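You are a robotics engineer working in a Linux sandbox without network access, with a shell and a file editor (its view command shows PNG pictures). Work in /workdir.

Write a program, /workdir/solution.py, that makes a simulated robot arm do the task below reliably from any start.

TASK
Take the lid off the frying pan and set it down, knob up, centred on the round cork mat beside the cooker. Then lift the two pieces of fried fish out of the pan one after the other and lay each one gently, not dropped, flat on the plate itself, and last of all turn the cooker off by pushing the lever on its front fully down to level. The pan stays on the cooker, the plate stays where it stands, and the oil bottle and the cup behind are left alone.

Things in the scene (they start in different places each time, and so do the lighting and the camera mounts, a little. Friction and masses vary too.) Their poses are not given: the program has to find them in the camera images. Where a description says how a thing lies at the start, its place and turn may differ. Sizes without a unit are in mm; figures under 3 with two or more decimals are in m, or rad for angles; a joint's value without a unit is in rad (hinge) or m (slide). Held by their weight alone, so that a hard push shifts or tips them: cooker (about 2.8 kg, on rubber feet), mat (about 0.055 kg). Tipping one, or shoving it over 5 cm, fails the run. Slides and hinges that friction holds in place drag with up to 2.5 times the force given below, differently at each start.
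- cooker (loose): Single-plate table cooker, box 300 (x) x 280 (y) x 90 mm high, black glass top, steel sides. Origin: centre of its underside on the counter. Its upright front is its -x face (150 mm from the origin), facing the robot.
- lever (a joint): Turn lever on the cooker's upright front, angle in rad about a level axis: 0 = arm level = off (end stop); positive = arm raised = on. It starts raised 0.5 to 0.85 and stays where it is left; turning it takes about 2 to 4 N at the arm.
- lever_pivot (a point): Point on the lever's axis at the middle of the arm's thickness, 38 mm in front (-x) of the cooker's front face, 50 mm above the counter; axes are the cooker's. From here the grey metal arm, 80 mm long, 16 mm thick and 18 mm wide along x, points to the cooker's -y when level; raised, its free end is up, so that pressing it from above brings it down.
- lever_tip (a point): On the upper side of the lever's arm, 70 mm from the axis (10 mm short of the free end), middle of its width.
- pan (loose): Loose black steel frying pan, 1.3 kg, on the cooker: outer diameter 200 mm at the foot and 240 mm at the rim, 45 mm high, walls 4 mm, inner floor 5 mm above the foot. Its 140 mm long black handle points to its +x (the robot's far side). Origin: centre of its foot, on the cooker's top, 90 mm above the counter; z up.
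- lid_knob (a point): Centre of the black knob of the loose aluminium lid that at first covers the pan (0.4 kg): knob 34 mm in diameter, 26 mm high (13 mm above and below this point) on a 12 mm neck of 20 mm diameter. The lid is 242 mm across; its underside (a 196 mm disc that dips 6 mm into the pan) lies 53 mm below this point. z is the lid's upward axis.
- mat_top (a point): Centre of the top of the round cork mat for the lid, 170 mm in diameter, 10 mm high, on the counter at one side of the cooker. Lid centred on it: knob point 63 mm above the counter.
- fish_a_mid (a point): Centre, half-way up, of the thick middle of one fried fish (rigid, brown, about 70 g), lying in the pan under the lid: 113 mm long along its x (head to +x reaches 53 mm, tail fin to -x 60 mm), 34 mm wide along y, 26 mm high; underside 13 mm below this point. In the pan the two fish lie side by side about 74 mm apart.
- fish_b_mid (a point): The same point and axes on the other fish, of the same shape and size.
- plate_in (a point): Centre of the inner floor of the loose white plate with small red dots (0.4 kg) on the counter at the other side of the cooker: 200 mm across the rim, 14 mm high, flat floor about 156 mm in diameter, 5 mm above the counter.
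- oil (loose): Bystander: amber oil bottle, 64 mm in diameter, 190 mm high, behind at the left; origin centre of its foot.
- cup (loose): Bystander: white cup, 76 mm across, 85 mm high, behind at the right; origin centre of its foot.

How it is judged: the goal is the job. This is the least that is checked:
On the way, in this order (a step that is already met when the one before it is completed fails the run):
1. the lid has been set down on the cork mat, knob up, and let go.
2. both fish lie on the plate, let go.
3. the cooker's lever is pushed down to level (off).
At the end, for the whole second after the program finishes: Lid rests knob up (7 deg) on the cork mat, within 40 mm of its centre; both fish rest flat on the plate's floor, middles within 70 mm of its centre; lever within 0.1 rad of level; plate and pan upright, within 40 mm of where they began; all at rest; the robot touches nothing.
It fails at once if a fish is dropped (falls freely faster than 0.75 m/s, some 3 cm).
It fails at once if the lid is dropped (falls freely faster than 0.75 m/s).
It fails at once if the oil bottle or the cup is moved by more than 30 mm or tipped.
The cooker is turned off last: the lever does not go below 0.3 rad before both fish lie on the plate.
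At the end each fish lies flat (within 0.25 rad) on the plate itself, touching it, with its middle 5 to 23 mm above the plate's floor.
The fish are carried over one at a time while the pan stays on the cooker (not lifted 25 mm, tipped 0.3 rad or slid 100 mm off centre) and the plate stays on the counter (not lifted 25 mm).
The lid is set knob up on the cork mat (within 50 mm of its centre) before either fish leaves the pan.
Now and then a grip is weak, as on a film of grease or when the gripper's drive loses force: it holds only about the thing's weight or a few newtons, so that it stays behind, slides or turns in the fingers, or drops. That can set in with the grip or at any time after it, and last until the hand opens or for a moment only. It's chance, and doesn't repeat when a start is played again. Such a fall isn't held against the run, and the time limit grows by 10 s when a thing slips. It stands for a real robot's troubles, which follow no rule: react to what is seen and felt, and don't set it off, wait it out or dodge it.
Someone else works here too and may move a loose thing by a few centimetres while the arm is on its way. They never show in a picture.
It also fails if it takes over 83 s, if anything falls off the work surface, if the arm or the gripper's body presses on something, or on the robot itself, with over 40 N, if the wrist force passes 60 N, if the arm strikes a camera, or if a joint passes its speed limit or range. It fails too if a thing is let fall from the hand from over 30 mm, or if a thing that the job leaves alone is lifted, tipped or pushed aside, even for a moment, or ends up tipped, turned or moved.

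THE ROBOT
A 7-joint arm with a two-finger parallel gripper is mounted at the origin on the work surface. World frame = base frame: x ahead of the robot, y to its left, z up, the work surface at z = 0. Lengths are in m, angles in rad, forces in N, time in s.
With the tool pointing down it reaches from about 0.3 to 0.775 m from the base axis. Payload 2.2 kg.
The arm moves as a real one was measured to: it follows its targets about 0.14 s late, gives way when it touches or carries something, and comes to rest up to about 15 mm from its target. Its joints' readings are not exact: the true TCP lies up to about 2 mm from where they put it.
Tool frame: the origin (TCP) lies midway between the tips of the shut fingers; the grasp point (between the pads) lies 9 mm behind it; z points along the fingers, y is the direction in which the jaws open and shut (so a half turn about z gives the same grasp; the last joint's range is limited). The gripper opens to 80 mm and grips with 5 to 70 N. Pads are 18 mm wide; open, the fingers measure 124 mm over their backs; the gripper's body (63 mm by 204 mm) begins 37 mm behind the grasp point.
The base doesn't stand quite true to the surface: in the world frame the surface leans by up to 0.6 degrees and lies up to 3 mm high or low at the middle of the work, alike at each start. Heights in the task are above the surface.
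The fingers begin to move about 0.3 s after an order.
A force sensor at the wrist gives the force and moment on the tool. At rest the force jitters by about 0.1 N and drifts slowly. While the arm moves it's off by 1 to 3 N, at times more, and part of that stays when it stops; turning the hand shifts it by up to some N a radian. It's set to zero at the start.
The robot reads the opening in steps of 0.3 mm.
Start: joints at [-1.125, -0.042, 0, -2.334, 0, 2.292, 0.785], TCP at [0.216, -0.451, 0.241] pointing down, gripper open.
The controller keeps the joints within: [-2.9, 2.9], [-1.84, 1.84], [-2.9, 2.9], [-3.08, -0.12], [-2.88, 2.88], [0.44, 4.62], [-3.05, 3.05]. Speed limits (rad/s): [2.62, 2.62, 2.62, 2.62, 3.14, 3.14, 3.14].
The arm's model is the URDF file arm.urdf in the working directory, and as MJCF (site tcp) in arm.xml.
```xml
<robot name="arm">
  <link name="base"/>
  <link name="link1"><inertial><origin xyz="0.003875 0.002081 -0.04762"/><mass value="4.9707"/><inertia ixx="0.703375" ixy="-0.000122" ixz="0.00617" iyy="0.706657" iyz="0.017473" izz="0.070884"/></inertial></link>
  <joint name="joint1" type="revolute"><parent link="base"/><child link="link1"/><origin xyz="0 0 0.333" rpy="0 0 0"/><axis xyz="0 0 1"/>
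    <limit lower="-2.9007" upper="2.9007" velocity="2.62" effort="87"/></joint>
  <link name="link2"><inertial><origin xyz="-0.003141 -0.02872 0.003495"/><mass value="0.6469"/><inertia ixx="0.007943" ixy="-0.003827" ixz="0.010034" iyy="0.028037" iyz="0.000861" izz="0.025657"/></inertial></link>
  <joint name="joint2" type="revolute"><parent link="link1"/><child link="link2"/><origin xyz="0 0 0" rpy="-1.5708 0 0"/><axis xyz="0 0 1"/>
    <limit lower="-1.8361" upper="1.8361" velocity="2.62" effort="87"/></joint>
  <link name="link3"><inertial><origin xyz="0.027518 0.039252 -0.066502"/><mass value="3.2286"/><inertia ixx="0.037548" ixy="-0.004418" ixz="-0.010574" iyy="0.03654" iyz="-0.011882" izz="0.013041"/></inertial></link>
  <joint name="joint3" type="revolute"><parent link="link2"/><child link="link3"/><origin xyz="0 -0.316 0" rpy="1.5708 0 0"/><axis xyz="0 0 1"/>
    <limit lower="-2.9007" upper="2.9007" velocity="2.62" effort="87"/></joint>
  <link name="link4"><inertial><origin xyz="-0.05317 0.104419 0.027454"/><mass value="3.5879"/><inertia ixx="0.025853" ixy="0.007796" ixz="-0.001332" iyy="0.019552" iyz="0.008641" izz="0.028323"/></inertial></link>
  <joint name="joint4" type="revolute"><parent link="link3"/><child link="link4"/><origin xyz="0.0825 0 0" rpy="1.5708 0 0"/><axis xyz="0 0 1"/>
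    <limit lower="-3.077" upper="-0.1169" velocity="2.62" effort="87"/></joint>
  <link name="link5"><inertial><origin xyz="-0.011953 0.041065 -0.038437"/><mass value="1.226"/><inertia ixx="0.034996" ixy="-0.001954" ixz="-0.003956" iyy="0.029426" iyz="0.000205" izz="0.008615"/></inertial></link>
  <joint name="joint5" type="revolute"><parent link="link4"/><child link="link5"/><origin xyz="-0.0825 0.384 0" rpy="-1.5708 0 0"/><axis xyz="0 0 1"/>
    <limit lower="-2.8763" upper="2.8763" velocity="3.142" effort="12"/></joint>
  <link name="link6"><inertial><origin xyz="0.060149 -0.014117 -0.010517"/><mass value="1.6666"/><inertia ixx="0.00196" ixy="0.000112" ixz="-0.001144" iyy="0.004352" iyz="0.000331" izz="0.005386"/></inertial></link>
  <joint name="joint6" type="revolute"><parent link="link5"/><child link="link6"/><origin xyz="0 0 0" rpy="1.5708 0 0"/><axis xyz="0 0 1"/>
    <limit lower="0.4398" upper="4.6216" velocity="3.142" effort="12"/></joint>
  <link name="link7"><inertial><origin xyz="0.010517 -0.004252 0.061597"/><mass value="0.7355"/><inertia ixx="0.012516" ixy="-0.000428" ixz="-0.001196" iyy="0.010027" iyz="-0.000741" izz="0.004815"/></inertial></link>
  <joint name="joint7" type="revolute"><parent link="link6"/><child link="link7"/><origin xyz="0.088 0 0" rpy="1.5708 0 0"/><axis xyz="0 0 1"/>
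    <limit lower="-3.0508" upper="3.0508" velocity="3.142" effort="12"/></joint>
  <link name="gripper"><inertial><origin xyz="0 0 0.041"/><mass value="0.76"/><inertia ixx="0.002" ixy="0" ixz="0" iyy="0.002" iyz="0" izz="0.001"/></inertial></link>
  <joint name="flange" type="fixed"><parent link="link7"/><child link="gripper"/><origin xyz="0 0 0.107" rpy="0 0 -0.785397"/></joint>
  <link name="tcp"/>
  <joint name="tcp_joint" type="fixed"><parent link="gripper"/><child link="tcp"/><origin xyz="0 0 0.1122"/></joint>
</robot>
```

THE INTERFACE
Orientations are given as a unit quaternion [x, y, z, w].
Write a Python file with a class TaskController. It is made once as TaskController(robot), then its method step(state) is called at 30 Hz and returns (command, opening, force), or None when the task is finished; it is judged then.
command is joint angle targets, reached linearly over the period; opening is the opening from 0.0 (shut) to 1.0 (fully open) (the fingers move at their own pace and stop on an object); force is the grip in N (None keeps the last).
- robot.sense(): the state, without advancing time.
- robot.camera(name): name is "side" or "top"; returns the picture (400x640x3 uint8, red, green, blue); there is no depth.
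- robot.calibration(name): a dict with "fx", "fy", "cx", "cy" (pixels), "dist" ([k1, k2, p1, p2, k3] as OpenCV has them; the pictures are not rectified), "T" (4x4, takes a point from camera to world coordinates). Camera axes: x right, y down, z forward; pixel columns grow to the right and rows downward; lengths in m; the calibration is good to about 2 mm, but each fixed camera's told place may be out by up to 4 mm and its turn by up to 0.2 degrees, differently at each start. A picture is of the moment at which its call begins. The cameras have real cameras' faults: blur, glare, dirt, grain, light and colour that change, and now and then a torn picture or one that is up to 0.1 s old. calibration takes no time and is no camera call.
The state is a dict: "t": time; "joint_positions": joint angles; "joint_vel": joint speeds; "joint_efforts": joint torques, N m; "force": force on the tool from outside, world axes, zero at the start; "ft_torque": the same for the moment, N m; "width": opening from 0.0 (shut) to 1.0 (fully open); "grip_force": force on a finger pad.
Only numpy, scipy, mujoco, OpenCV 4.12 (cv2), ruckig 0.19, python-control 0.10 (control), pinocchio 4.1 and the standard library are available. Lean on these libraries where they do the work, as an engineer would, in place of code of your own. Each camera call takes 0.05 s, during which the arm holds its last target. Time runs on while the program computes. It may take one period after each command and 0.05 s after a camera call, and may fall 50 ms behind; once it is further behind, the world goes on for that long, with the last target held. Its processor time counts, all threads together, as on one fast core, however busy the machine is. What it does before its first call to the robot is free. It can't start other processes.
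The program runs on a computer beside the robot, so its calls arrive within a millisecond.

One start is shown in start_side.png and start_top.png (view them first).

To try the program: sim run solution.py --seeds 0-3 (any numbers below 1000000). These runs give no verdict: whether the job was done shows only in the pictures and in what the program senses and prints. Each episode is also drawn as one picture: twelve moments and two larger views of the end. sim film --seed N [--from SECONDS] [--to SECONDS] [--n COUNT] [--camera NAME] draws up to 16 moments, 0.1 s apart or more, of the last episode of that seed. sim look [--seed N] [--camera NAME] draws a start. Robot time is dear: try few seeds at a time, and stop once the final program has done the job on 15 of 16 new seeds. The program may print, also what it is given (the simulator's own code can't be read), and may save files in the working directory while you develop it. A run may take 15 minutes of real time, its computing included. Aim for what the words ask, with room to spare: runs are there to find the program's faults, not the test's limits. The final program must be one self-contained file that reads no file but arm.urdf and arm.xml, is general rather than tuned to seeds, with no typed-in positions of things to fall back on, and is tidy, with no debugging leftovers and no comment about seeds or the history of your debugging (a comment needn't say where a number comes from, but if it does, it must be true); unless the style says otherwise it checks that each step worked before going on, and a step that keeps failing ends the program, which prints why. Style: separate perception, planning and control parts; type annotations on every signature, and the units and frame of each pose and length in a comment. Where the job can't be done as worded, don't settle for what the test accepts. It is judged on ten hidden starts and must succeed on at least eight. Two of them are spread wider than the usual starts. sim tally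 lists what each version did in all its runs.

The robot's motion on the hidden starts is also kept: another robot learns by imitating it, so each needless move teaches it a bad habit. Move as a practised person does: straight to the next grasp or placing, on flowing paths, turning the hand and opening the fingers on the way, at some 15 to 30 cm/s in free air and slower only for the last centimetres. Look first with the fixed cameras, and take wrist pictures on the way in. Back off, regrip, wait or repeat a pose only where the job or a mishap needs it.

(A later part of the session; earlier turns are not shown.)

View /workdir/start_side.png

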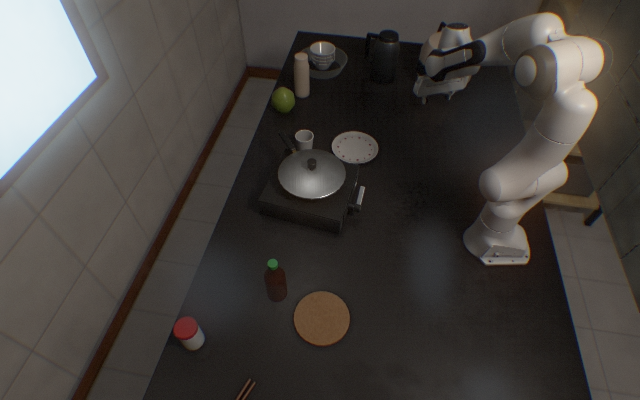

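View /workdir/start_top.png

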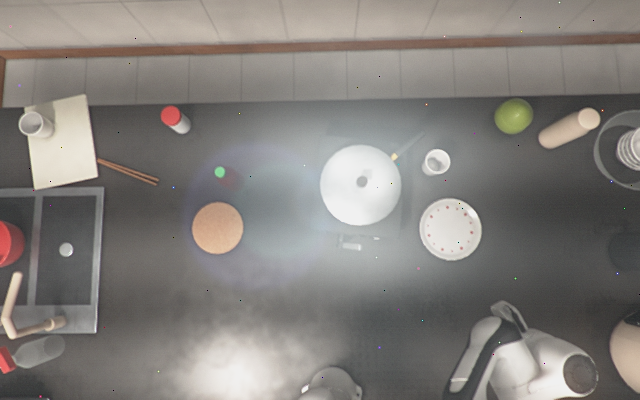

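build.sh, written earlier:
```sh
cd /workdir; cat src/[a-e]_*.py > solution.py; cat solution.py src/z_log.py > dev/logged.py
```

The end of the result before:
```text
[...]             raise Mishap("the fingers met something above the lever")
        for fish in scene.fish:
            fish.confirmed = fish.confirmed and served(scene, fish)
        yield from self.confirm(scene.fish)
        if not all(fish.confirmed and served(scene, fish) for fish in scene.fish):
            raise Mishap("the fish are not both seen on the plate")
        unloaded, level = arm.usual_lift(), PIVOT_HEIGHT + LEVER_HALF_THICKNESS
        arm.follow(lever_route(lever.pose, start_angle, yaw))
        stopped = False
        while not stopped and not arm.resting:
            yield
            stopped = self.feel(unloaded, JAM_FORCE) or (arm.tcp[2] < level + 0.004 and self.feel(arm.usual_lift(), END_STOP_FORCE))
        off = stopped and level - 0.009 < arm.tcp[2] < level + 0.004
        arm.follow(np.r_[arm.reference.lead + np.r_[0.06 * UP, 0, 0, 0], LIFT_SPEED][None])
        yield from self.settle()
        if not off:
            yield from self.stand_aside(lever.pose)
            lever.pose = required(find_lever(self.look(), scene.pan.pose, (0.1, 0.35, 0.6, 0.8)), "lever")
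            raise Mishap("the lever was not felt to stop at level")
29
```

```bash
cd /workdir; PYTHONPATH=dev python - <<'E'
from ed import Ed
Ed('a_head.py').rep('from functools import partial\n','').save()
e=Ed('e_task.py')
e.rep('start, start_pose, usual = arm.tcp, arm.reference.lead, arm.usual_lift()','start, usual = arm.tcp, arm.usual_lift()')
e.rep('np.linalg.norm(arm.tcp - start) < 0.008:\n                yield from self.regrip(start_pose)','np.linalg.norm(arm.tcp - self.grasp[:3]) < 0.008:\n                yield from self.regrip()')
e.rep('def regrip(self, grasp: Array)','def regrip(self)').rep('open the fingers and close them again at a hand pose."""','open the fingers and close them again."""').rep('np.r_[grasp, TOUCH','np.r_[self.grasp, TOUCH')
e.rep('self.held, self.held_width = thing, arm.width','self.held, self.held_width, self.grasp = thing, arm.width, arm.reference.lead')
e.rep('        self.held_width = 0.0  # m\n','        self.held_width = 0.0  # m\n        self.grasp = self.arm.reference.lead  # hand pose in which the held thing was taken\n')
e.rep('rise = arm.reference.lead[2] - fish','rise = self.grasp[2] - fish').rep('rise, arm.reference.lead), scene','rise, self.grasp), scene')
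e.rep('''        yaw, start_angle = arm.reference.lead[3], 1.05
''','''        yaw, start_angle = arm.reference.lead[3], float(np.clip(0.2 - lever.pose[5], 0.6, 1.05))
        for fish in scene.fish:
            fish.confirmed = False
''')
e.rep('''        if not (yield from self.travel(lambda: lever_contact(lever.pose, start_angle, yaw), 0.12, lever, scene.fish, 0.0)):
''','''        free = yield from self.travel(lambda: lever_contact(lever.pose, start_angle, yaw), 0.12, lever, scene.fish, 0.0)
        if not free:
''')
e.rep('''            stopped = self.feel(unloaded, JAM_FORCE) or (arm.tcp[2] < level + 0.004 and self.feel(arm.usual_lift(), END_STOP_FORCE))
''','''            near_level = arm.tcp[2] < level + 0.004
            stopped = self.feel(unloaded, JAM_FORCE) or (near_level and self.feel(arm.usual_lift(), END_STOP_FORCE))
''')
e.rep('''    def turn_off(self) -> Steps:
''','''    def turn_off(self) -> Steps:
        """Once both fish are seen on the plate, press the lever down until its end stop is felt at level."""
''')
e.rep('''    def move_lid(self) -> Steps:
''','''    def move_lid(self) -> Steps:
        """Take the lid by its knob, set it on the mat, and find the fish while the fingers open."""
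''')
e.rep('''    def move_fish(self, fish: Thing) -> Steps:
''','''    def move_fish(self, fish: Thing) -> Steps:
        """Once the lid is seen on the mat, take a fish across its middle and lay it on the plate."""
''')
e.rep('''    def work(self) -> Steps:
''','''    def work(self) -> Steps:
        """The job in its order, skipping what is already done."""
''')
e.rep('''        start_yaw = arm.reference.lead[3]
        yield from self.pick(fish, lambda: fish_grasp(scene, fish.pose, start_yaw), fish_opening(scene, fish), [scene.lid, other])''','''        yaw, opening = arm.reference.lead[3], fish_opening(scene, fish)
        yield from self.pick(fish, lambda: fish_grasp(scene, fish.pose, yaw), opening, [scene.lid, other])''')
e.rep('''            return goal if scene.plate.pose is plate else fish_placing(scene, fish, rise, goal + scene.plate.pose - plate)''','''            shift = scene.plate.pose - plate
            return fish_placing(scene, fish, rise, goal + shift) if shift.any() else goal''')
e.save()
E
sh build.sh; for f in src/[a-e]_*.py; do awk -v f=$f 'length>120{print f":"NR": "$0}' $f; done; sed -n 315,560p solution.py
```

```text
src/b_perception.py:35:         self.matrix = np.array([[calibration["fx"], 0, calibration["cx"]], [0, calibration["fy"], calibration["cy"]], [0, 0, 1]])
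src/b_perception.py:273:     """For each thing, the largest share of its outline that a camera would see if it lay within `slack` (m) of its pose."""
src/b_perception.py:305:         on_cooker = np.all(np.abs((points[..., :2] - self.cooker[:2]) @ rotation_of(self.cooker)[:2, :2]) < COOKER_HALF, axis=-1)
src/b_perception.py:307:                           level_distance(points, self.plate.pose) < PLATE_RADIUS], [PAN_FLOOR, COOKER_TOP, PLATE_FLOOR], 0.0)
src/b_perception.py:366:     for outline, z, radius, top in ((BOTTLE, BOTTLE_TOP - 0.008, BOTTLE_RADIUS, BOTTLE_TOP), (CUP, CUP_TOP, CUP_RADIUS, CUP_TOP)):
src/b_perception.py:391: def find_fallen_fish(views: Sequence[View], scene: Scene, centre: Array, reach: float, taken: Sequence[Array]) -> Sighting:
src/b_perception.py:414:     """The lid within `reach` (m) of a point (m, world): level on the pan, cooker, mat or counter, or else tilted at any height."""
src/b_perception.py:421:     level = max((at_height(z + LID_RIM, [(0, 0, 0)]) for z in (PAN_TOP - LID_DIP, COOKER_TOP, MAT_TOP, 0.0)), key=evidence)
src/b_perception.py:426:         tilts = [(0, size * np.cos(way), size * np.sin(way)) for size in (0.2, 0.45) for way in np.arange(8) * np.pi / 4]
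src/c_planning.py:49:     round_things = [(scene.pan.pose, PAN_RADIUS, PAN_TOP), (scene.plate.pose, PLATE_RADIUS, PLATE_TOP), *scene.bystanders]
src/c_planning.py:122:     stretched = np.interp(np.linalg.norm(path[1:, :2], axis=1), (0.7, 0.78), (1.0, 0.45))  # the elbow moves fast out there
src/c_planning.py:128:     """Of the yaws (rad) that differ from `yaw` by half turns, the one nearest `near` that the wrist reaches at a place."""
src/c_planning.py:149:     """Hand pose, at a yaw (rad), that sets the lid on the mat's centre, or as near it as leaves the neighbours alone."""
src/c_planning.py:214:                 and all(obstacle.distance(spines).min() > 0.012 for obstacle in obstacles if obstacle.top > floor + 0.002)
src/c_planning.py:222:     """The fish to take first: one propped up, then one within the fingers' reach, then the one nearer the hand's pose."""
src/c_planning.py:233:     if fish.pose[2] > PLATE_FLOOR + 0.02 or level_distance(spine(fish.pose), scene.plate.pose).max() > PLATE_FLOOR_RADIUS:
src/c_planning.py:244:     yaws, asides = (grid.ravel() for grid in np.meshgrid(np.arange(0, np.pi, 0.06), (-0.043, -0.038, -0.033, 0.033, 0.038, 0.043)))
src/c_planning.py:250:     cost = (30 * np.maximum(0.01 - room_at(poses, parts, obstacles), 0) + 6 * np.maximum(0.025 - room_at(poses, parts, tall), 0)
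src/c_planning.py:257:         cost += 6 * np.maximum(0.025 - room_at(other_half, parts, tall), 0) - 0.4 * level_distance(poses, scene.pan.pose)
src/d_control.py:109:                 needed = max(np.linalg.norm(step[:3]) / self.route[self.index, 6], np.linalg.norm(step[3:]) / TURN_SPEED)
src/d_control.py:196:         """The next period's command at a time (s). Before a picture it leads by half the pause, to keep the pace even."""
src/e_task.py:104:         """One picture on the move, if a camera sees the target or another, unconfirmed thing. True if the target moved."""
src/e_task.py:121:         moved = [thing for thing, share in zip(things, shares[:, self.last_camera]) if share and self.track(thing, [view])]
src/e_task.py:190:             parts, obstacles = hand_parts(max(arm.width, opening or 0.0), self.load), obstacles_in(self.scene, self.held)
src/e_task.py:276:     def touch_down(self, goal: Callable[[], Array], support: Thing | None = None, opening: float | None = None) -> Steps:
    open_places = allowed(places) if allowed else True
    peaks = []
    for turn in np.array(turns, float):
        votes = sum(edge_votes(view.camera, seen, outline, np.r_[centre[:3], turn], border)
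                    for view, seen in zip(views, directions))
        cell = np.unravel_index(np.argmax(np.where(open_places, votes, -np.inf)), votes.shape)
        peaks.append((votes[cell], np.r_[places[cell], turn]))
    sighting = fit(views, outline, max(peaks, key=lambda peak: peak[0])[1])
    return sighting if not allowed or allowed(sighting.pose[:3]) else replace(sighting, quality=0.0)


def away_from(places: Sequence[Array], distance: float) -> Callable[[Array], Array]:
    """Search rule: keep a distance (m) from some places (m, world)."""
    return lambda points: np.all([level_distance(points, place) > distance for place in places], axis=0)


@dataclass(eq=False)
class Thing:
    """What is believed about one thing."""

    outline: Outline
    pose: Array
    confirmed: bool = True  # seen since the hand last moved it

    def track(self, views: Sequence[View], neighbours: Sequence[Array] = ()) -> bool:
        """Look for it near where it was, though not at its neighbours' places (m, world). True if it has moved."""
        (total,), (in_view,) = match(views, self.outline, self.pose[None])
        if in_view < self.outline.least_view:
            return False
        quality = total / (in_view + 0.01)
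        turns = [self.pose[3:] + [yaw, 0, 0] for yaw in ((-0.4, -0.2, 0, 0.2, 0.4) if self.outline.free[3] else (0,))]
        sighting = search(views, self.outline, self.pose, (0.055, 0.055), turns, away_from(neighbours, 0.025))
        outlines, _ = self.outline.seen_by(views[0].camera, np.array([self.pose, sighting.pose]))
        moved = bool(sighting.found and sighting.quality > 0.55 and quality < 0.62 * sighting.quality
                     and level_distance(*outlines).max() > (0.006 if sighting.in_view > 0.7 else 0.011))
        if moved:
            self.pose = sighting.pose
        if moved or (in_view >= ENOUGH_IN_VIEW and quality > 0.8 * self.outline.least_match):
            self.confirmed = True
        return moved


def shares_in_view(camera: Camera, things: Sequence[Thing], blockers: Sequence[Blocker], slack: float) -> list[float]:
    """For each thing, the largest share of its outline that a camera would see if it lay within `slack` (m) of its pose."""
    mask = camera.clear_mask(blockers)
    shifts = np.pad(circle(slack)[::10], ((0, 0), (0, 3)))
    outlines = [thing.outline.seen_by(camera, thing.pose + shifts)[0] for thing in things]
    return [cv2.remap(mask, camera.project(points), None, cv2.INTER_NEAREST).mean(axis=1).max() for points in outlines]


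@dataclass
class Scene:
    """Where everything is. The lid's pose is that of its rim, a fish's that of its middle."""

    lid: Thing
    mat: Thing
    plate: Thing
    pan: Thing
    lever: Thing
    cooker_offset: float  # m from the lever's pivot to the cooker's centre, along the cooker's y
    bystanders: list[tuple[Array, float, float]]  # place (m, world), radius and height (m)
    fish: list[Thing] = field(default_factory=list)

    @property
    def cooker(self) -> Array:
        """Pose of the centre of the cooker's top."""
        yaw = self.lever.pose[3]
        centre = self.lever.pose[:3] + PIVOT_AHEAD * heading(yaw) + self.cooker_offset * heading(yaw + np.pi / 2)
        return make_pose([*centre[:2], COOKER_TOP], yaw)

    def other_fish(self, fish: Thing) -> Thing:
        return next(other for other in self.fish if other is not fish)

    def ground(self, points: Array) -> Array:
        """Height (m) of what a small thing would lie on at points (m, world)."""
        on_cooker = np.all(np.abs((points[..., :2] - self.cooker[:2]) @ rotation_of(self.cooker)[:2, :2]) < COOKER_HALF, axis=-1)
        return np.select([level_distance(points, self.pan.pose) < PAN_RADIUS, on_cooker,
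                          level_distance(points, self.plate.pose) < PLATE_RADIUS], [PAN_FLOOR, COOKER_TOP, PLATE_FLOOR], 0.0)

    def track(self, thing: Thing, views: Sequence[View], held: Thing | None) -> bool:
        """Update a thing from views, and move along with it whatever it bears. True if it has moved."""
        before = thing.pose
        lying = [fish for fish in self.fish if fish is not thing and fish is not held]
        if not thing.track(views, [fish.pose for fish in lying if thing.outline is FISH]):
            return False
        shift = np.r_[thing.pose[:2] - before[:2], 0, 0, 0, 0]
        if thing is self.plate or thing is self.pan:
            for fish in lying:
                if level_distance(fish.pose, before) < PLATE_RADIUS:
                    fish.pose = fish.pose + shift
        return True


def required(sighting: Sighting, name: str) -> Array:
    """Pose of a thing the job cannot do without."""
    if not sighting.found:
        raise Mishap(f"cannot find the {name} in the pictures")
    return sighting.pose


def align_cameras(views: Sequence[View], things: Sequence[Thing]) -> None:
    """Shift the cameras level, half-way each, until they agree about the things."""
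    alone = [[fit([view], thing.outline, thing.pose) for thing in things] for view in views]
    gaps = [b.pose[:2] - a.pose[:2] for a, b in zip(*alone) if a.found and b.found]
    if gaps:
        views[0].camera.origin[:2] += np.median(gaps, axis=0) / 2
        views[1].camera.origin[:2] -= np.median(gaps, axis=0) / 2
    for thing, sightings in zip(things, zip(*alone)):
        thing.pose = fit(views, thing.outline, np.mean([sighting.pose for sighting in sightings], axis=0)).pose


def find_lever(views: Sequence[View], pan: Array, angles: Sequence[float]) -> Sighting:
    """The lever, near one of some angles (rad), of the cooker on whose middle a pan stands (m, world)."""
    sightings = []
    for yaw in np.arange(-0.75, 0.76, 0.15):
        front = np.r_[pan[:2], PIVOT_HEIGHT] - PIVOT_AHEAD * heading(yaw)
        sightings.append(search(views, LEVER, front, (0.06, 0.08), [(yaw, 0, -angle) for angle in angles],
                                lambda points, yaw=yaw, front=front: np.abs((points - front) @ heading(yaw)) < 0.03))
    best = sorted(sightings, key=lambda sighting: sighting.quality)[-3:]
    return max((fit(views, LEVER, sighting.pose, (0.002, 0.002, 0, 0.05, 0, 0.06)) for sighting in best),
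               key=lambda sighting: sighting.quality)


def survey(views: Sequence[View]) -> Scene:
    """Find all that shows at the start."""
    def anywhere(outline: Outline, z: float, taken: Sequence[Thing], distance: float) -> Sighting:
        apart = away_from([thing.pose for thing in taken], distance)
        return search(views, outline, np.r_[WORK_CENTRE, z], WORK_HALF,
                      allowed=lambda points: apart(points) & (np.linalg.norm(points[..., :2], axis=-1) < WORK_REACH))

    lid = Thing(LID, required(anywhere(LID, PAN_TOP - LID_DIP + LID_RIM, [], 0.0), "lid"))
    mat = Thing(MAT, required(anywhere(MAT, MAT_TOP, [lid], 0.2), "mat"))
    plate = Thing(PLATE, required(anywhere(PLATE, PLATE_TOP - 0.001, [lid, mat], 0.17), "plate"))
    align_cameras(views, [lid, mat, plate])
    lever = Thing(LEVER, required(find_lever(views, lid.pose, (0.55, 0.8)), "lever"))
    bystanders = []
    for outline, z, radius, top in ((BOTTLE, BOTTLE_TOP - 0.008, BOTTLE_RADIUS, BOTTLE_TOP), (CUP, CUP_TOP, CUP_RADIUS, CUP_TOP)):
        sighting = anywhere(outline, z, [lid, mat, plate], 0.125)
        if sighting.found:
            bystanders.append((sighting.pose[:3], radius, top))
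    pan = Thing(PAN, make_pose([*lid.pose[:2], PAN_FLOOR]))
    offset = (lid.pose[:3] - lever.pose[:3]) @ heading(lever.pose[3] + np.pi / 2)
    return Scene(lid, mat, plate, pan, lever, offset, bystanders)


def find_fish(views: Sequence[View], scene: Scene, centre: Array, reach: float, taken: Sequence[Array]) -> Sighting:
    """Best fish within `reach` (m) of a centre (m, world), on whatever lies there, other than those at `taken`."""
    turns = [(yaw, 0.0, 0.0) for yaw in np.arange(0, np.pi, np.pi / 14)]
    apart, no_bystander = away_from(taken, 0.026), away_from([place for place, _, _ in scene.bystanders], 0.055)
    grid = level_grid(centre, (reach, reach), 0.0, 0.01)
    sightings = []
    for raised in np.unique(scene.ground(grid[level_distance(grid, centre) < reach]) >= COOKER_TOP):
        def lies_there(points: Array, raised: bool = raised) -> Array:
            return ((scene.ground(points) >= COOKER_TOP) == raised) & apart(points) & no_bystander(points)

        z = (PAN_FLOOR if raised else PLATE_FLOOR / 2) + FISH_HEIGHT / 2
        sightings.append(search(views, FISH, np.r_[centre[:2], z], (reach, reach), turns, lies_there))
    best = max(sightings, key=lambda sighting: (sighting.found, sighting.quality * min(sighting.in_view, 1.5)))
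    return replace(best, pose=np.r_[best.pose[:2], scene.ground(best.pose) + FISH_HEIGHT / 2, best.pose[3:]])


def find_fallen_fish(views: Sequence[View], scene: Scene, centre: Array, reach: float, taken: Sequence[Array]) -> Sighting:
    """As find_fish, but the fish may also be propped up on a rim or on the other fish."""
    lying = find_fish(views, scene, centre, reach, taken)
    if lying.in_view < 1.5:
        return lying
    turns = [(lying.pose[3] + yaw, pitch, 0.0) for yaw in (-0.3, 0.0, 0.3) for pitch in (-0.4, 0.0, 0.4)]
    starts = [search(views, FISH, lying.pose[:3] + lift * UP, (0.045, 0.045), turns) for lift in (0.015, 0.03, 0.045)]
    fits = [fit(views, FISH, start.pose, (0.002, 0.002, 0.003, 0.06, 0.1, 0)) for start in starts]
    propped = [sighting for sighting in fits if sighting.quality > lying.quality + 0.04 and sighting.in_view > 1.5
               and sighting.pose[2] > lying.pose[2] + 0.008 and away_from(taken, 0.015)(sighting.pose)]
    return max(propped, key=lambda sighting: sighting.quality, default=lying)


def find_fish_in_pan(views: Sequence[View], scene: Scene) -> list[Thing]:
    """Both fish, in the uncovered pan."""
    scene.pan.track(views)
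    poses: list[Array] = []
    for _ in range(2):
        poses.append(required(find_fish(views, scene, scene.pan.pose, 0.08, poses), "fish"))
    return [Thing(FISH, pose) for pose in poses]


def find_lid(views: Sequence[View], centre: Array, reach: float) -> Sighting:
    """The lid within `reach` (m) of a point (m, world): level on the pan, cooker, mat or counter, or else tilted at any height."""
    def evidence(sighting: Sighting) -> float:
        return sighting.quality * sighting.in_view

    def at_height(z: float, turns: Sequence[Sequence[float]]) -> Sighting:
        return search(views, LID, np.r_[centre[:2], z], (reach, reach), turns)

    level = max((at_height(z + LID_RIM, [(0, 0, 0)]) for z in (PAN_TOP - LID_DIP, COOKER_TOP, MAT_TOP, 0.0)), key=evidence)
    if level.in_view < 1.4:
        return level
    starts = [level]
    if level.quality < 0.7:
        tilts = [(0, size * np.cos(way), size * np.sin(way)) for size in (0.2, 0.45) for way in np.arange(8) * np.pi / 4]
        starts += sorted((at_height(z, tilts) for z in np.arange(0.02, 0.17, 0.02)), key=evidence)[-3:]
    tilted = max((fit(views, LID, start.pose, (0.004, 0.004, 0.004, 0, 0.04, 0.04)) for start in starts), key=evidence)
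    return tilted if tilted.quality > level.quality + 0.03 else level


# ---------------------------------------------------------------------------------------------------------------
# Planning: where the hand should go, and routes that keep it and its load clear of everything
# ---------------------------------------------------------------------------------------------------------------

FREE_SPEED = 0.27  # m/s
LIFT_SPEED = 0.18  # m/s
REACH_SPEED = 0.07  # m/s, into a grasp
TOUCH_SPEED = 0.022  # m/s, onto something
TURN_SPEED = 1.3  # rad/s
SIDE_ROOM = 0.018  # m kept beside obstacles
HEAD_ROOM = 0.027  # m kept above them
WRIST_RANGE = (-2.0, 2.4)  # rad: the hand's yaw less the bearing of its place
FISH_GRASP_RISE = 0.006  # m, TCP above a fish's underside
PRESS_RADIUS = 0.062  # m from the pivot
FINGERTIP = 0.008  # m, thickness of one


@dataclass(frozen=True)
class Obstacle:
    """An upright box with rounded corners."""

    pose: Array  # only x, y and yaw count
    half: tuple[float, float]  # m along its own x and y, without the rounding
    radius: float  # m
    top: float  # m

    def distance(self, points: Array) -> Array:
        """Level distance (m) of points (m, world) from its side."""
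        offset = points - self.pose[:3]
        local = np.stack([offset @ heading(self.pose[3]), offset @ heading(self.pose[3] + np.pi / 2)], axis=-1)
        beyond = np.abs(local) - self.half
        return np.linalg.norm(np.maximum(beyond, 0), axis=-1) + np.minimum(beyond.max(axis=-1), 0) - self.radius


def spine(fish: Array) -> Array:
    """Points (m, world) along the body of a fish with this pose."""
    return fish[:3] + np.outer(np.linspace(-0.05, 0.05, 5), heading(fish[3]))


def fish_obstacle(pose: Array) -> Obstacle:
    """A fish lying at a pose."""
    return Obstacle(pose, (FISH_HALF_LENGTH - FISH_WIDTH / 2, 0.0), FISH_WIDTH / 2, pose[2] + FISH_HEIGHT / 2)
```

```bash
cd /workdir && sh build.sh && cat -n solution.py | sed -n 1,520p
```

```bash
cd /workdir && cat -n solution.py | sed -n 520,940p
```

```bash
cd /workdir && cat -n solution.py | sed -n 940,1500p
```

```text
     1	"""Lid to the cork mat, both fish to the plate, cooker off.
     2	
     3	Lengths are in m, angles in rad, forces in N and times in s. Points are in the world (base) frame unless a
     4	comment says otherwise. A "pose" is [x, y, z, yaw, pitch, roll] in the world frame, turned about z, then the new y,
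     5	then the new x. The hand's pose is that of its TCP; with all angles zero it points down and its jaws move along y.
     6	"""
     7	from __future__ import annotations
     8	
     9	import itertools
    10	from collections import Counter, deque
    11	from dataclasses import dataclass, field, replace
    12	from typing import Any, Callable, Generator, Sequence
    13	
    14	import cv2
    15	import mujoco
    16	import numpy as np
    17	from scipy.spatial.transform import Rotation
    18	
    19	Array = np.ndarray
    20	State = dict[str, Any]
    21	Blocker = tuple[Array, float]  # what hides the view: the hull of some points (m, world), swollen by a radius (m)
    22	
    23	PERIOD = 1 / 30  # s
    24	UP = np.array([0.0, 0.0, 1.0])
    25	
    26	# Sizes (m). Heights called TOP or FLOOR are above the counter.
    27	COOKER_HALF = (0.15, 0.14)  # along the cooker's x and y
    28	COOKER_TOP = 0.09
    29	PAN_RADIUS = 0.12
    30	PAN_FLOOR_RADIUS = 0.096
    31	PAN_FLOOR = 0.095
    32	PAN_TOP = 0.135
    33	LID_RADIUS = 0.121
    34	LID_RIM = 0.008  # rim above the lid's underside
    35	LID_DIP = 0.006  # underside below the pan's rim
    36	KNOB_RISE = 0.045  # knob centre above the lid's rim
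    37	KNOB_WIDTH = 0.034
    38	MAT_RADIUS = 0.085
    39	MAT_TOP = 0.01
    40	PLATE_RADIUS = 0.1
    41	PLATE_FLOOR_RADIUS = 0.078
    42	PLATE_FLOOR = 0.005
    43	PLATE_TOP = 0.014
    44	FISH_HALF_LENGTH = 0.06
    45	FISH_WIDTH = 0.034
    46	FISH_HEIGHT = 0.026
    47	LEVER_LENGTH = 0.08
    48	LEVER_HALF_THICKNESS = 0.008
    49	PIVOT_AHEAD = 0.188  # lever pivot in front of the cooker's centre
    50	PIVOT_HEIGHT = 0.05
    51	BOTTLE_RADIUS = 0.032
    52	BOTTLE_TOP = 0.19
    53	CUP_RADIUS = 0.038
    54	CUP_TOP = 0.085
    55	PAD_RISE = 0.009  # grasp point behind the TCP
    56	PALM_RISE = 0.046  # underside of the gripper's body behind the TCP
    57	FULL_OPENING = 0.08
    58	
    59	
    60	class Mishap(Exception):
    61	    """A step did not work; the message says why. It is final if the step has had all its tries."""
    62	
    63	    def __init__(self, reason: str, final: bool = False) -> None:
    64	        super().__init__(reason)
    65	        self.final = final
    66	
    67	
    68	def make_pose(point: Sequence[float], yaw: float = 0.0, pitch: float = 0.0, roll: float = 0.0) -> Array:
    69	    """Pose from a point (m, world) and angles (rad)."""
    70	    return np.array([*point, yaw, pitch, roll])
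    71	
    72	
    73	def rotation_of(pose: Array) -> Array:
    74	    """Body-to-world rotation matrix of a pose, or one for each row of poses."""
    75	    return Rotation.from_euler("ZYX", pose[..., 3:6]).as_matrix()
    76	
    77	
    78	def heading(yaw: float | Array) -> Array:
    79	    """Level unit vector(s) at yaw (rad) from world x."""
    80	    return np.stack([np.cos(yaw), np.sin(yaw), np.zeros_like(yaw)], axis=-1)
    81	
    82	
    83	def level_distance(a: Array, b: Array) -> Array:
    84	    """Distance (m) between points or poses, seen from above."""
    85	    return np.linalg.norm(a[..., :2] - b[..., :2], axis=-1)
    86	
    87	
    88	# ---------------------------------------------------------------------------------------------------------------
    89	# Perception: every thing is found by laying its known outline over the edges in the two cameras' pictures
    90	# ---------------------------------------------------------------------------------------------------------------
    91	
    92	CAMERAS = ("top", "side")
    93	PICTURE_SIZE = (640, 400)  # pixels
    94	WORK_CENTRE = np.array([0.53, 0.0])  # m, world: middle of the area that is searched
    95	WORK_HALF = (0.33, 0.62)  # m along world x and y
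    96	WORK_REACH = 0.93  # m from the base axis: neither the hand nor the lid gets further
    97	ENOUGH_IN_VIEW = 0.2  # least share of an outline that must be in view
    98	
    99	
   100	@dataclass(frozen=True)
   101	class Channel:
   102	    """A grey picture mixed from red, green and blue."""
   103	
   104	    weights: tuple[float, float, float]
   105	    blur: float  # pixels
   106	    half_match: float  # step across an edge that counts as half a match
   107	
   108	
   109	LIGHT = Channel((1 / 3, 1 / 3, 1 / 3), 0.7, 20.0)
   110	CORK = Channel((1.3, 0.0, -1.0), 0.9, 15.0)
   111	RED = Channel((1.0, -1.4, 0.4), 1.1, 5.0)  # yellowish oil comes out as dark as grey does
   112	GREEN = Channel((-1.0, 1.0, 0.0), 1.0, 10.0)
   113	
   114	
   115	class Camera:
   116	    """A fixed camera. Its pixels are those of the picture with the lens distortion taken out."""
   117	
   118	    def __init__(self, name: str, calibration: dict[str, Any]) -> None:
   119	        self.name = name
   120	        self.matrix = np.array([[calibration["fx"], 0, calibration["cx"]], [0, calibration["fy"], calibration["cy"]], [0, 0, 1]])
   121	        self.rotation = np.array(calibration["T"])[:3, :3]  # camera to world
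   122	        self.origin = np.array(calibration["T"])[:3, 3]  # m, world
   123	        self.undistort_maps = cv2.initUndistortRectifyMap(
   124	            self.matrix, np.array(calibration["dist"], float), None, self.matrix, PICTURE_SIZE, cv2.CV_16SC2)
   125	
   126	    def project(self, points: Array) -> Array:
   127	        """Pixels of a 2-D array of points (m, world)."""
   128	        projection = self.matrix @ self.rotation.T @ np.column_stack([np.eye(3), -self.origin])
   129	        return cv2.perspectiveTransform(np.ascontiguousarray(points, np.float32), projection)
   130	
   131	    def onto_level(self, points: Array, z: float) -> Array:
   132	        """Where the lines of sight through points (m, world) meet the level plane at height z (m)."""
   133	        rays = points - self.origin
   134	        return self.origin + rays * (z - self.origin[2]) / rays[..., 2:]
   135	
   136	    def clear_mask(self, blockers: Sequence[Blocker]) -> Array:
   137	        """Picture that is 1 where no blocker is in the way and 0 elsewhere."""
   138	        mask = np.ones(PICTURE_SIZE[::-1], np.uint8)
   139	        for points, radius in blockers:
   140	            hull = cv2.convexHull(np.clip(self.project(points[None])[0], -2000, 2000).round().astype(np.int32))
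   141	            depth = max(((points - self.origin) @ self.rotation[:, 2]).min(), 0.2)
   142	            cv2.fillConvexPoly(mask, hull, 0)
   143	            cv2.polylines(mask, [hull], True, 0, int(2 * radius * self.matrix[0, 0] / depth) + 1)
   144	        return mask
   145	
   146	
   147	def level_grid(centre: Array, half: Sequence[float], z: float, step: float) -> Array:
   148	    """Points (m, world) of a level grid at height z, rows along x and columns along y."""
   149	    xs, ys = (centre[i] + step * np.arange(-round(half[i] / step), round(half[i] / step) + 1) for i in (0, 1))
   150	    return np.stack(np.broadcast_arrays(xs[:, None], ys[None, :], z), axis=-1)
   151	
   152	
   153	class View:
   154	    """One picture, white-balanced on the counter, and the part of it that is not hidden."""
   155	
   156	    def __init__(self, camera: Camera, picture: Array, blockers: Sequence[Blocker]) -> None:
   157	        self.camera = camera
   158	        self.picture = cv2.remap(picture, *camera.undistort_maps, cv2.INTER_LINEAR).astype(np.float32)
   159	        self.clear = camera.clear_mask(blockers)
   160	        counter = camera.project(level_grid(WORK_CENTRE, WORK_HALF, 0.0, 0.025))
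   161	        colours = cv2.remap(self.picture, counter, None, cv2.INTER_LINEAR).reshape(-1, 3) + 5.0
   162	        self.white = np.median(colours / colours.mean(axis=1, keepdims=True), axis=0)
   163	        self.channels: dict[Channel, Array] = {}
   164	
   165	    def sample(self, channel: Channel, points: Array) -> tuple[Array, Array]:
   166	        """A channel's values at a 2-D array of points (m, world), and which of the points are in view."""
   167	        if channel not in self.channels:
   168	            mixed = cv2.transform(self.picture, (np.array(channel.weights) / self.white)[None])
   169	            self.channels[channel] = cv2.GaussianBlur(mixed, (0, 0), channel.blur)
   170	        pixels = self.camera.project(points)
   171	        return (cv2.remap(self.channels[channel], pixels, None, cv2.INTER_LINEAR, borderMode=cv2.BORDER_REPLICATE),
   172	                cv2.remap(self.clear, pixels, None, cv2.INTER_NEAREST))
   173	
   174	
   175	@dataclass(frozen=True, eq=False)
   176	class Outline:
   177	    """Upper edge of a thing that is brighter inside than outside in one channel."""
   178	
   179	    channel: Channel
   180	    edges: dict[str, Array]  # for each camera, rows of point and outward step (m, the thing's own frame)
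   181	    grid_step: float  # m, for the search
   182	    free: tuple[float, ...]  # first step (m, rad) of the fit for each pose entry, 0 where the entry is known
   183	    least_match: float = 0.42  # Sighting.quality that counts as found
   184	    least_view: float = 0.0  # share in view below which a thing's place is not called into question
   185	    wall: float = 0.0  # m: where the thing faces a camera, its outline lies this much lower
   186	
   187	    def seen_by(self, camera: Camera, poses: Array) -> tuple[Array, Array]:
   188	        """Points and outward steps (m, world) of the outline, for each row of poses."""
   189	        edge, to_world = self.edges[camera.name], rotation_of(poses).transpose(0, 2, 1)
   190	        points, outward = poses[:, None, :3] + edge[:, :3] @ to_world, edge[:, 3:] @ to_world
   191	        if self.wall:
   192	            points[..., 2] -= self.wall * (np.einsum("pki,pki->pk", outward, camera.origin - points) > 0)
   193	        return points, outward
   194	
   195	
   196	def circle(radius: float) -> Array:
   197	    """Points (m) round a level circle about the origin."""
   198	    return radius * heading(np.linspace(0, 2 * np.pi, 60, endpoint=False))
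   199	
   200	
   201	def disc_outline(channel: Channel, radius: float, wall: float = 0.0) -> Outline:
   202	    """A level circle about the origin; radius and wall in m."""
   203	    edge = np.hstack([circle(radius), circle(0.004)])
   204	    return Outline(channel, dict.fromkeys(CAMERAS, edge), 0.005, (0.002, 0.002, 0, 0, 0, 0), wall=wall)
   205	
   206	
   207	def fish_outline() -> Outline:
   208	    """The red-brown body without its dark tail fin, taken as alike at both ends; origin at its middle."""
   209	    flank, step = [(0.042, 0.011), (0.034, 0.012), (0.02, 0.016), (0.012, 0.017), (0.004, 0.017)], 0.006
   210	    rows = [(a * x, b * y, 0.011, 0, b * step, 0) for x, y in flank for a in (-1, 1) for b in (-1, 1)]
   211	    rows += [(a * 0.048, y, 0.008, a * step, 0, 0) for y in np.linspace(-0.006, 0.006, 5) for a in (-1, 1)]
   212	    return Outline(RED, dict.fromkeys(CAMERAS, np.array(rows)), 0.004, (0.002, 0.002, 0, 0.06, 0, 0),
   213	                   least_match=0.47, least_view=0.55, wall=0.016)
   214	
   215	
   216	def lever_outline() -> Outline:
   217	    """The bright part of the lever's arm; origin at the pivot, roll = minus the lever's angle."""
   218	    top, step, across = LEVER_HALF_THICKNESS, 0.0035, (-0.005, 0.0, 0.005)
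   219	    rows = [(a * 0.009, -s, top, a * step, 0, 0) for s in np.linspace(0.02, 0.074, 6) for a in (-1, 1)]
   220	    rows += [(x, -0.014, top, 0, step, 0) for x in across]
   221	    upper_end = [(x, -LEVER_LENGTH, top, 0, -step, 0) for x in across]
   222	    lower_end = [(x, -LEVER_LENGTH, -top, 0, -0.7 * step, -0.7 * step) for x in across]  # end face seen from above
   223	    return Outline(LIGHT, {"top": np.array(rows + lower_end), "side": np.array(rows + upper_end)}, 0.003,
   224	                   (0.002, 0.002, 0, 0.05, 0, 0), least_match=0.38, least_view=0.8)
   225	
   226	
   227	LID = disc_outline(LIGHT, LID_RADIUS)
   228	MAT = disc_outline(CORK, MAT_RADIUS, MAT_TOP)
   229	PLATE = disc_outline(LIGHT, PLATE_RADIUS)
   230	PAN = disc_outline(LIGHT, PAN_FLOOR_RADIUS - 0.002)  # the pale oil on its floor
   231	CUP = disc_outline(LIGHT, CUP_RADIUS)
   232	BOTTLE = disc_outline(GREEN, 0.015)  # its cap
   233	FISH = fish_outline()
   234	LEVER = lever_outline()
   235	
   236	
   237	@dataclass(frozen=True)
   238	class Sighting:
   239	    """Best fit of an outline."""
   240	
   241	    pose: Array
   242	    outline: Outline
   243	    quality: float  # mean match, 0 to 1, along the part that is in view
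   244	    in_view: float  # that part's share, summed over the views
   245	
   246	    @property
   247	    def found(self) -> bool:
   248	        return self.quality >= self.outline.least_match and self.in_view >= ENOUGH_IN_VIEW
   249	
   250	    def beyond_doubt(self, expected: Array) -> bool:
   251	        """Whether it is clear in both cameras, or in one and about where it was expected (m, world)."""
   252	        enough = 0.7 if level_distance(self.pose, expected) < 0.03 else 1.5
   253	        return (self.quality >= 0.64 and self.in_view >= enough) or (self.quality >= 0.57 and self.in_view >= 1.95)
   254	
   255	
   256	def match(views: Sequence[View], outline: Outline, poses: Array) -> tuple[Array, Array]:
   257	    """For each pose, the outline's match and its share in view, both summed over the views."""
   258	    total, in_view = np.zeros(len(poses)), np.zeros(len(poses))
   259	    for view in views:
   260	        points, outward = outline.seen_by(view.camera, poses)
   261	        inside, inside_clear = view.sample(outline.channel, points - outward)
   262	        outside, outside_clear = view.sample(outline.channel, points + outward)
   263	        step, clear = inside - outside, inside_clear * outside_clear
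   264	        total += (clear * step / (np.abs(step) + outline.channel.half_match)).mean(axis=1)
   265	        in_view += clear.mean(axis=1)
   266	    return total, in_view
   267	
   268	
   269	def fit(views: Sequence[View], outline: Outline, pose: Array, free: Sequence[float] | None = None) -> Sighting:
   270	    """Improve a pose by pattern search; `free` replaces the outline's own first steps (m, rad)."""
   271	    pattern = np.array(list(itertools.product(*[(0, -step, step) if step else (0,) for step in free or outline.free])))
   272	    scale = 1.0
   273	    for _ in range(25):
   274	        total, in_view = match(views, outline, pose + scale * pattern)
   275	        best = int(np.argmax(total / (in_view + 0.2)))
   276	        pose = pose + scale * pattern[best]
   277	        if best == 0:
   278	            scale /= 2
   279	            if scale < 0.1:
   280	                break
   281	    return Sighting(pose, outline, total[best] / max(in_view[best], 1e-3), in_view[best])
< truncated lines 282-288 >
...ient[..., 1])
   289	    return gradient * (clear / (size + 2 * np.median(size[::3, ::3]) + 0.1 * channel.half_match))[..., None]
   290	
   291	
   292	def edge_votes(camera: Camera, directions: Array, outline: Outline, pose: Array, border: int) -> Array:
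   293	    """How well the outline, turned as at `pose`, lies on the edges at each grid cell but the outer `border` ones."""
   294	    (edge,), (outward,) = outline.seen_by(camera, pose[None])
   295	    points = camera.onto_level(edge, pose[2])
   296	    inward = (camera.onto_level(edge - outward, pose[2]) - points)[:, :2]
   297	    inward /= np.linalg.norm(inward, axis=1, keepdims=True)
   298	    cells = np.clip(np.round((points - pose[:3])[:, :2] / outline.grid_step), -border, border).astype(int) + border
   299	    rows, columns = np.subtract(directions.shape[:2], 2 * border)
   300	    return sum(cv2.transform(directions[i:i + rows, j:j + columns], way[None]) for (i, j), way in zip(cells, inward))
   301	
   302	
   303	def search(views: Sequence[View], outline: Outline, centre: Array, half: Sequence[float],
   304	           turns: Sequence[Sequence[float]] = ((0.0, 0.0, 0.0),),
   305	           allowed: Callable[[Array], Array] | None = None) -> Sighting:
   306	    """Best fit within `half` (m along x and y) of a centre (m, world), at its height.
   307	
   308	    `turns` lists the yaw, pitch and roll (rad) to start from; allowed(points) can rule places out.
   309	    """
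   310	    step = outline.grid_step
   311	    border = int(np.abs(outline.edges["top"][:, :3]).max() / step) + 6
   312	    grid = level_grid(centre, np.add(half, border * step), centre[2], step)
   313	    places = grid[border:-border, border:-border]
   314	    directions = [edge_directions(view, outline.channel, grid) for view in views]
   315	    open_places = allowed(places) if allowed else True
   316	    peaks = []
   317	    for turn in np.array(turns, float):
   318	        votes = sum(edge_votes(view.camera, seen, outline, np.r_[centre[:3], turn], border)
   319	                    for view, seen in zip(views, directions))
   320	        cell = np.unravel_index(np.argmax(np.where(open_places, votes, -np.inf)), votes.shape)
   321	        peaks.append((votes[cell], np.r_[places[cell], turn]))
   322	    sighting = fit(views, outline, max(peaks, key=lambda peak: peak[0])[1])
   323	    return sighting if not allowed or allowed(sighting.pose[:3]) else replace(sighting, quality=0.0)
   324	
   325	
   326	def away_from(places: Sequence[Array], distance: float) -> Callable[[Array], Array]:
   327	    """Search rule: keep a distance (m) from some places (m, world)."""
   328	    return lambda points: np.all([level_distance(points, place) > distance for place in places], axis=0)
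   329	
   330	
   331	@dataclass(eq=False)
   332	class Thing:
   333	    """What is believed about one thing."""
   334	
   335	    outline: Outline
   336	    pose: Array
   337	    confirmed: bool = True  # seen since the hand last moved it
   338	
   339	    def track(self, views: Sequence[View], neighbours: Sequence[Array] = ()) -> bool:
   340	        """Look for it near where it was, though not at its neighbours' places (m, world). True if it has moved."""
   341	        (total,), (in_view,) = match(views, self.outline, self.pose[None])
   342	        if in_view < self.outline.least_view:
   343	            return False
   344	        quality = total / (in_view + 0.01)
   345	        turns = [self.pose[3:] + [yaw, 0, 0] for yaw in ((-0.4, -0.2, 0, 0.2, 0.4) if self.outline.free[3] else (0,))]
   346	        sighting = search(views, self.outline, self.pose, (0.055, 0.055), turns, away_from(neighbours, 0.025))
   347	        outlines, _ = self.outline.seen_by(views[0].camera, np.array([self.pose, sighting.pose]))
   348	        moved = bool(sighting.found and sighting.quality > 0.55 and quality < 0.62 * sighting.quality
   349	                     and level_distance(*outlines).max() > (0.006 if sighting.in_view > 0.7 else 0.011))
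   350	        if moved:
   351	            self.pose = sighting.pose
   352	        if moved or (in_view >= ENOUGH_IN_VIEW and quality > 0.8 * self.outline.least_match):
   353	            self.confirmed = True
   354	        return moved
   355	
   356	
   357	def shares_in_view(camera: Camera, things: Sequence[Thing], blockers: Sequence[Blocker], slack: float) -> list[float]:
   358	    """For each thing, the largest share of its outline that a camera would see if it lay within `slack` (m) of its pose."""
   359	    mask = camera.clear_mask(blockers)
   360	    shifts = np.pad(circle(slack)[::10], ((0, 0), (0, 3)))
   361	    outlines = [thing.outline.seen_by(camera, thing.pose + shifts)[0] for thing in things]
   362	    return [cv2.remap(mask, camera.project(points), None, cv2.INTER_NEAREST).mean(axis=1).max() for points in outlines]
   363	
   364	
   365	@dataclass
   366	class Scene:
   367	    """Where everything is. The lid's pose is that of its rim, a fish's that of its middle."""
   368	
   369	    lid: Thing
   370	    mat: Thing
   371	    plate: Thing
   372	    pan: Thing
   373	    lever: Thing
   374	    cooker_offset: float  # m from the lever's pivot to the cooker's centre, along the cooker's y
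   375	    bystanders: list[tuple[Array, float, float]]  # place (m, world), radius and height (m)
   376	    fish: list[Thing] = field(default_factory=list)
   377	
   378	    @property
   379	    def cooker(self) -> Array:
   380	        """Pose of the centre of the cooker's top."""
   381	        yaw = self.lever.pose[3]
   382	        centre = self.lever.pose[:3] + PIVOT_AHEAD * heading(yaw) + self.cooker_offset * heading(yaw + np.pi / 2)
   383	        return make_pose([*centre[:2], COOKER_TOP], yaw)
   384	
   385	    def other_fish(self, fish: Thing) -> Thing:
   386	        return next(other for other in self.fish if other is not fish)
   387	
   388	    def ground(self, points: Array) -> Array:
   389	        """Height (m) of what a small thing would lie on at points (m, world)."""
   390	        on_cooker = np.all(np.abs((points[..., :2] - self.cooker[:2]) @ rotation_of(self.cooker)[:2, :2]) < COOKER_HALF, axis=-1)
   391	        return np.select([level_distance(points, self.pan.pose) < PAN_RADIUS, on_cooker,
   392	                          level_distance(points, self.plate.pose) < PLATE_RADIUS], [PAN_FLOOR, COOKER_TOP, PLATE_FLOOR], 0.0)
   393	
   394	    def track(self, thing: Thing, views: Sequence[View], held: Thing | None) -> bool:
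   395	        """Update a thing from views, and move along with it whatever it bears. True if it has moved."""
   396	        before = thing.pose
   397	        lying = [fish for fish in self.fish if fish is not thing and fish is not held]
   398	        if not thing.track(views, [fish.pose for fish in lying if thing.outline is FISH]):
   399	            return False
   400	        shift = np.r_[thing.pose[:2] - before[:2], 0, 0, 0, 0]
   401	        if thing is self.plate or thing is self.pan:
   402	            for fish in lying:
   403	                if level_distance(fish.pose, before) < PLATE_RADIUS:
   404	                    fish.pose = fish.pose + shift
   405	        return True
   406	
   407	
   408	def required(sighting: Sighting, name: str) -> Array:
   409	    """Pose of a thing the job cannot do without."""
   410	    if not sighting.found:
   411	        raise Mishap(f"cannot find the {name} in the pictures")
   412	    return sighting.pose
   413	
   414	
   415	def align_cameras(views: Sequence[View], things: Sequence[Thing]) -> None:
   416	    """Shift the cameras level, half-way each, until they agree about the things."""
   417	    alone = [[fit([view], thing.outline, thing.pose) for thing in things] for view in views]
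   418	    gaps = [b.pose[:2] - a.pose[:2] for a, b in zip(*alone) if a.found and b.found]
   419	    if gaps:
   420	        views[0].camera.origin[:2] += np.median(gaps, axis=0) / 2
   421	        views[1].camera.origin[:2] -= np.median(gaps, axis=0) / 2
   422	    for thing, sightings in zip(things, zip(*alone)):
   423	        thing.pose = fit(views, thing.outline, np.mean([sighting.pose for sighting in sightings], axis=0)).pose
   424	
   425	
   426	def find_lever(views: Sequence[View], pan: Array, angles: Sequence[float]) -> Sighting:
   427	    """The lever, near one of some angles (rad), of the cooker on whose middle a pan stands (m, world)."""
   428	    sightings = []
   429	    for yaw in np.arange(-0.75, 0.76, 0.15):
   430	        front = np.r_[pan[:2], PIVOT_HEIGHT] - PIVOT_AHEAD * heading(yaw)
   431	        sightings.append(search(views, LEVER, front, (0.06, 0.08), [(yaw, 0, -angle) for angle in angles],
   432	                                lambda points, yaw=yaw, front=front: np.abs((points - front) @ heading(yaw)) < 0.03))
   433	    best = sorted(sightings, key=lambda sighting: sighting.quality)[-3:]
   434	    return max((fit(views, LEVER, sighting.pose, (0.002, 0.002, 0, 0.05, 0, 0.06)) for sighting in best),
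   435	               key=lambda sighting: sighting.quality)
   436	
   437	
   438	def survey(views: Sequence[View]) -> Scene:
   439	    """Find all that shows at the start."""
   440	    def anywhere(outline: Outline, z: float, taken: Sequence[Thing], distance: float) -> Sighting:
   441	        apart = away_from([thing.pose for thing in taken], distance)
   442	        return search(views, outline, np.r_[WORK_CENTRE, z], WORK_HALF,
   443	                      allowed=lambda points: apart(points) & (np.linalg.norm(points[..., :2], axis=-1) < WORK_REACH))
   444	
   445	    lid = Thing(LID, required(anywhere(LID, PAN_TOP - LID_DIP + LID_RIM, [], 0.0), "lid"))
   446	    mat = Thing(MAT, required(anywhere(MAT, MAT_TOP, [lid], 0.2), "mat"))
   447	    plate = Thing(PLATE, required(anywhere(PLATE, PLATE_TOP - 0.001, [lid, mat], 0.17), "plate"))
   448	    align_cameras(views, [lid, mat, plate])
   449	    lever = Thing(LEVER, required(find_lever(views, lid.pose, (0.55, 0.8)), "lever"))
   450	    bystanders = []
   451	    for outline, z, radius, top in ((BOTTLE, BOTTLE_TOP - 0.008, BOTTLE_RADIUS, BOTTLE_TOP), (CUP, CUP_TOP, CUP_RADIUS, CUP_TOP)):
   452	        sighting = anywhere(outline, z, [lid, mat, plate], 0.125)
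   453	        if sighting.found:
   454	            bystanders.append((sighting.pose[:3], radius, top))
   455	    pan = Thing(PAN, make_pose([*lid.pose[:2], PAN_FLOOR]))
   456	    offset = (lid.pose[:3] - lever.pose[:3]) @ heading(lever.pose[3] + np.pi / 2)
   457	    return Scene(lid, mat, plate, pan, lever, offset, bystanders)
   458	
   459	
   460	def find_fish(views: Sequence[View], scene: Scene, centre: Array, reach: float, taken: Sequence[Array]) -> Sighting:
   461	    """Best fish within `reach` (m) of a centre (m, world), on whatever lies there, other than those at `taken`."""
   462	    turns = [(yaw, 0.0, 0.0) for yaw in np.arange(0, np.pi, np.pi / 14)]
   463	    apart, no_bystander = away_from(taken, 0.026), away_from([place for place, _, _ in scene.bystanders], 0.055)
   464	    grid = level_grid(centre, (reach, reach), 0.0, 0.01)
   465	    sightings = []
   466	    for raised in np.unique(scene.ground(grid[level_distance(grid, centre) < reach]) >= COOKER_TOP):
   467	        def lies_there(points: Array, raised: bool = raised) -> Array:
   468	            return ((scene.ground(points) >= COOKER_TOP) == raised) & apart(points) & no_bystander(points)
   469	
   470	        z = (PAN_FLOOR if raised else PLATE_FLOOR / 2) + FISH_HEIGHT / 2
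   471	        sightings.append(search(views, FISH, np.r_[centre[:2], z], (reach, reach), turns, lies_there))
   472	    best = max(sightings, key=lambda sighting: (sighting.found, sighting.quality * min(sighting.in_view, 1.5)))
   473	    return replace(best, pose=np.r_[best.pose[:2], scene.ground(best.pose) + FISH_HEIGHT / 2, best.pose[3:]])
   474	
   475	
   476	def find_fallen_fish(views: Sequence[View], scene: Scene, centre: Array, reach: float, taken: Sequence[Array]) -> Sighting:
   477	    """As find_fish, but the fish may also be propped up on a rim or on the other fish."""
   478	    lying = find_fish(views, scene, centre, reach, taken)
   479	    if lying.in_view < 1.5:
   480	        return lying
   481	    turns = [(lying.pose[3] + yaw, pitch, 0.0) for yaw in (-0.3, 0.0, 0.3) for pitch in (-0.4, 0.0, 0.4)]
   482	    starts = [search(views, FISH, lying.pose[:3] + lift * UP, (0.045, 0.045), turns) for lift in (0.015, 0.03, 0.045)]
   483	    fits = [fit(views, FISH, start.pose, (0.002, 0.002, 0.003, 0.06, 0.1, 0)) for start in starts]
   484	    propped = [sighting for sighting in fits if sighting.quality > lying.quality + 0.04 and sighting.in_view > 1.5
   485	               and sighting.pose[2] > lying.pose[2] + 0.008 and away_from(taken, 0.015)(sighting.pose)]
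   486	    return max(propped, key=lambda sighting: sighting.quality, default=lying)
   487	
   488	
   489	def find_fish_in_pan(views: Sequence[View], scene: Scene) -> list[Thing]:
   490	    """Both fish, in the uncovered pan."""
   491	    scene.pan.track(views)
   492	    poses: list[Array] = []
   493	    for _ in range(2):
   494	        poses.append(required(find_fish(views, scene, scene.pan.pose, 0.08, poses), "fish"))
   495	    return [Thing(FISH, pose) for pose in poses]
   496	
   497	
   498	def find_lid(views: Sequence[View], centre: Array, reach: float) -> Sighting:
   499	    """The lid within `reach` (m) of a point (m, world): level on the pan, cooker, mat or counter, or else tilted at any height."""
   500	    def evidence(sighting: Sighting) -> float:
   501	        return sighting.quality * sighting.in_view
   502	
   503	    def at_height(z: float, turns: Sequence[Sequence[float]]) -> Sighting:
   504	        return search(views, LID, np.r_[centre[:2], z], (reach, reach), turns)
   505	
   506	    level = max((at_height(z + LID_RIM, [(0, 0, 0)]) for z in (PAN_TOP - LID_DIP, COOKER_TOP, MAT_TOP, 0.0)), key=evidence)
   507	    if level.in_view < 1.4:
   508	        return level
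   509	    starts = [level]
   510	    if level.quality < 0.7:
   511	        tilts = [(0, size * np.cos(way), size * np.sin(way)) for size in (0.2, 0.45) for way in np.arange(8) * np.pi / 4]
   512	        starts += sorted((at_height(z, tilts) for z in np.arange(0.02, 0.17, 0.02)), key=evidence)[-3:]
   513	    tilted = max((fit(views, LID, start.pose, (0.004, 0.004, 0.004, 0, 0.04, 0.04)) for start in starts), key=evidence)
   514	    return tilted if tilted.quality > level.quality + 0.03 else level
   515	
   516	
   517	# ---------------------------------------------------------------------------------------------------------------
   518	# Planning: where the hand should go, and routes that keep it and its load clear of everything
   519	# ---------------------------------------------------------------------------------------------------------------
   520
```

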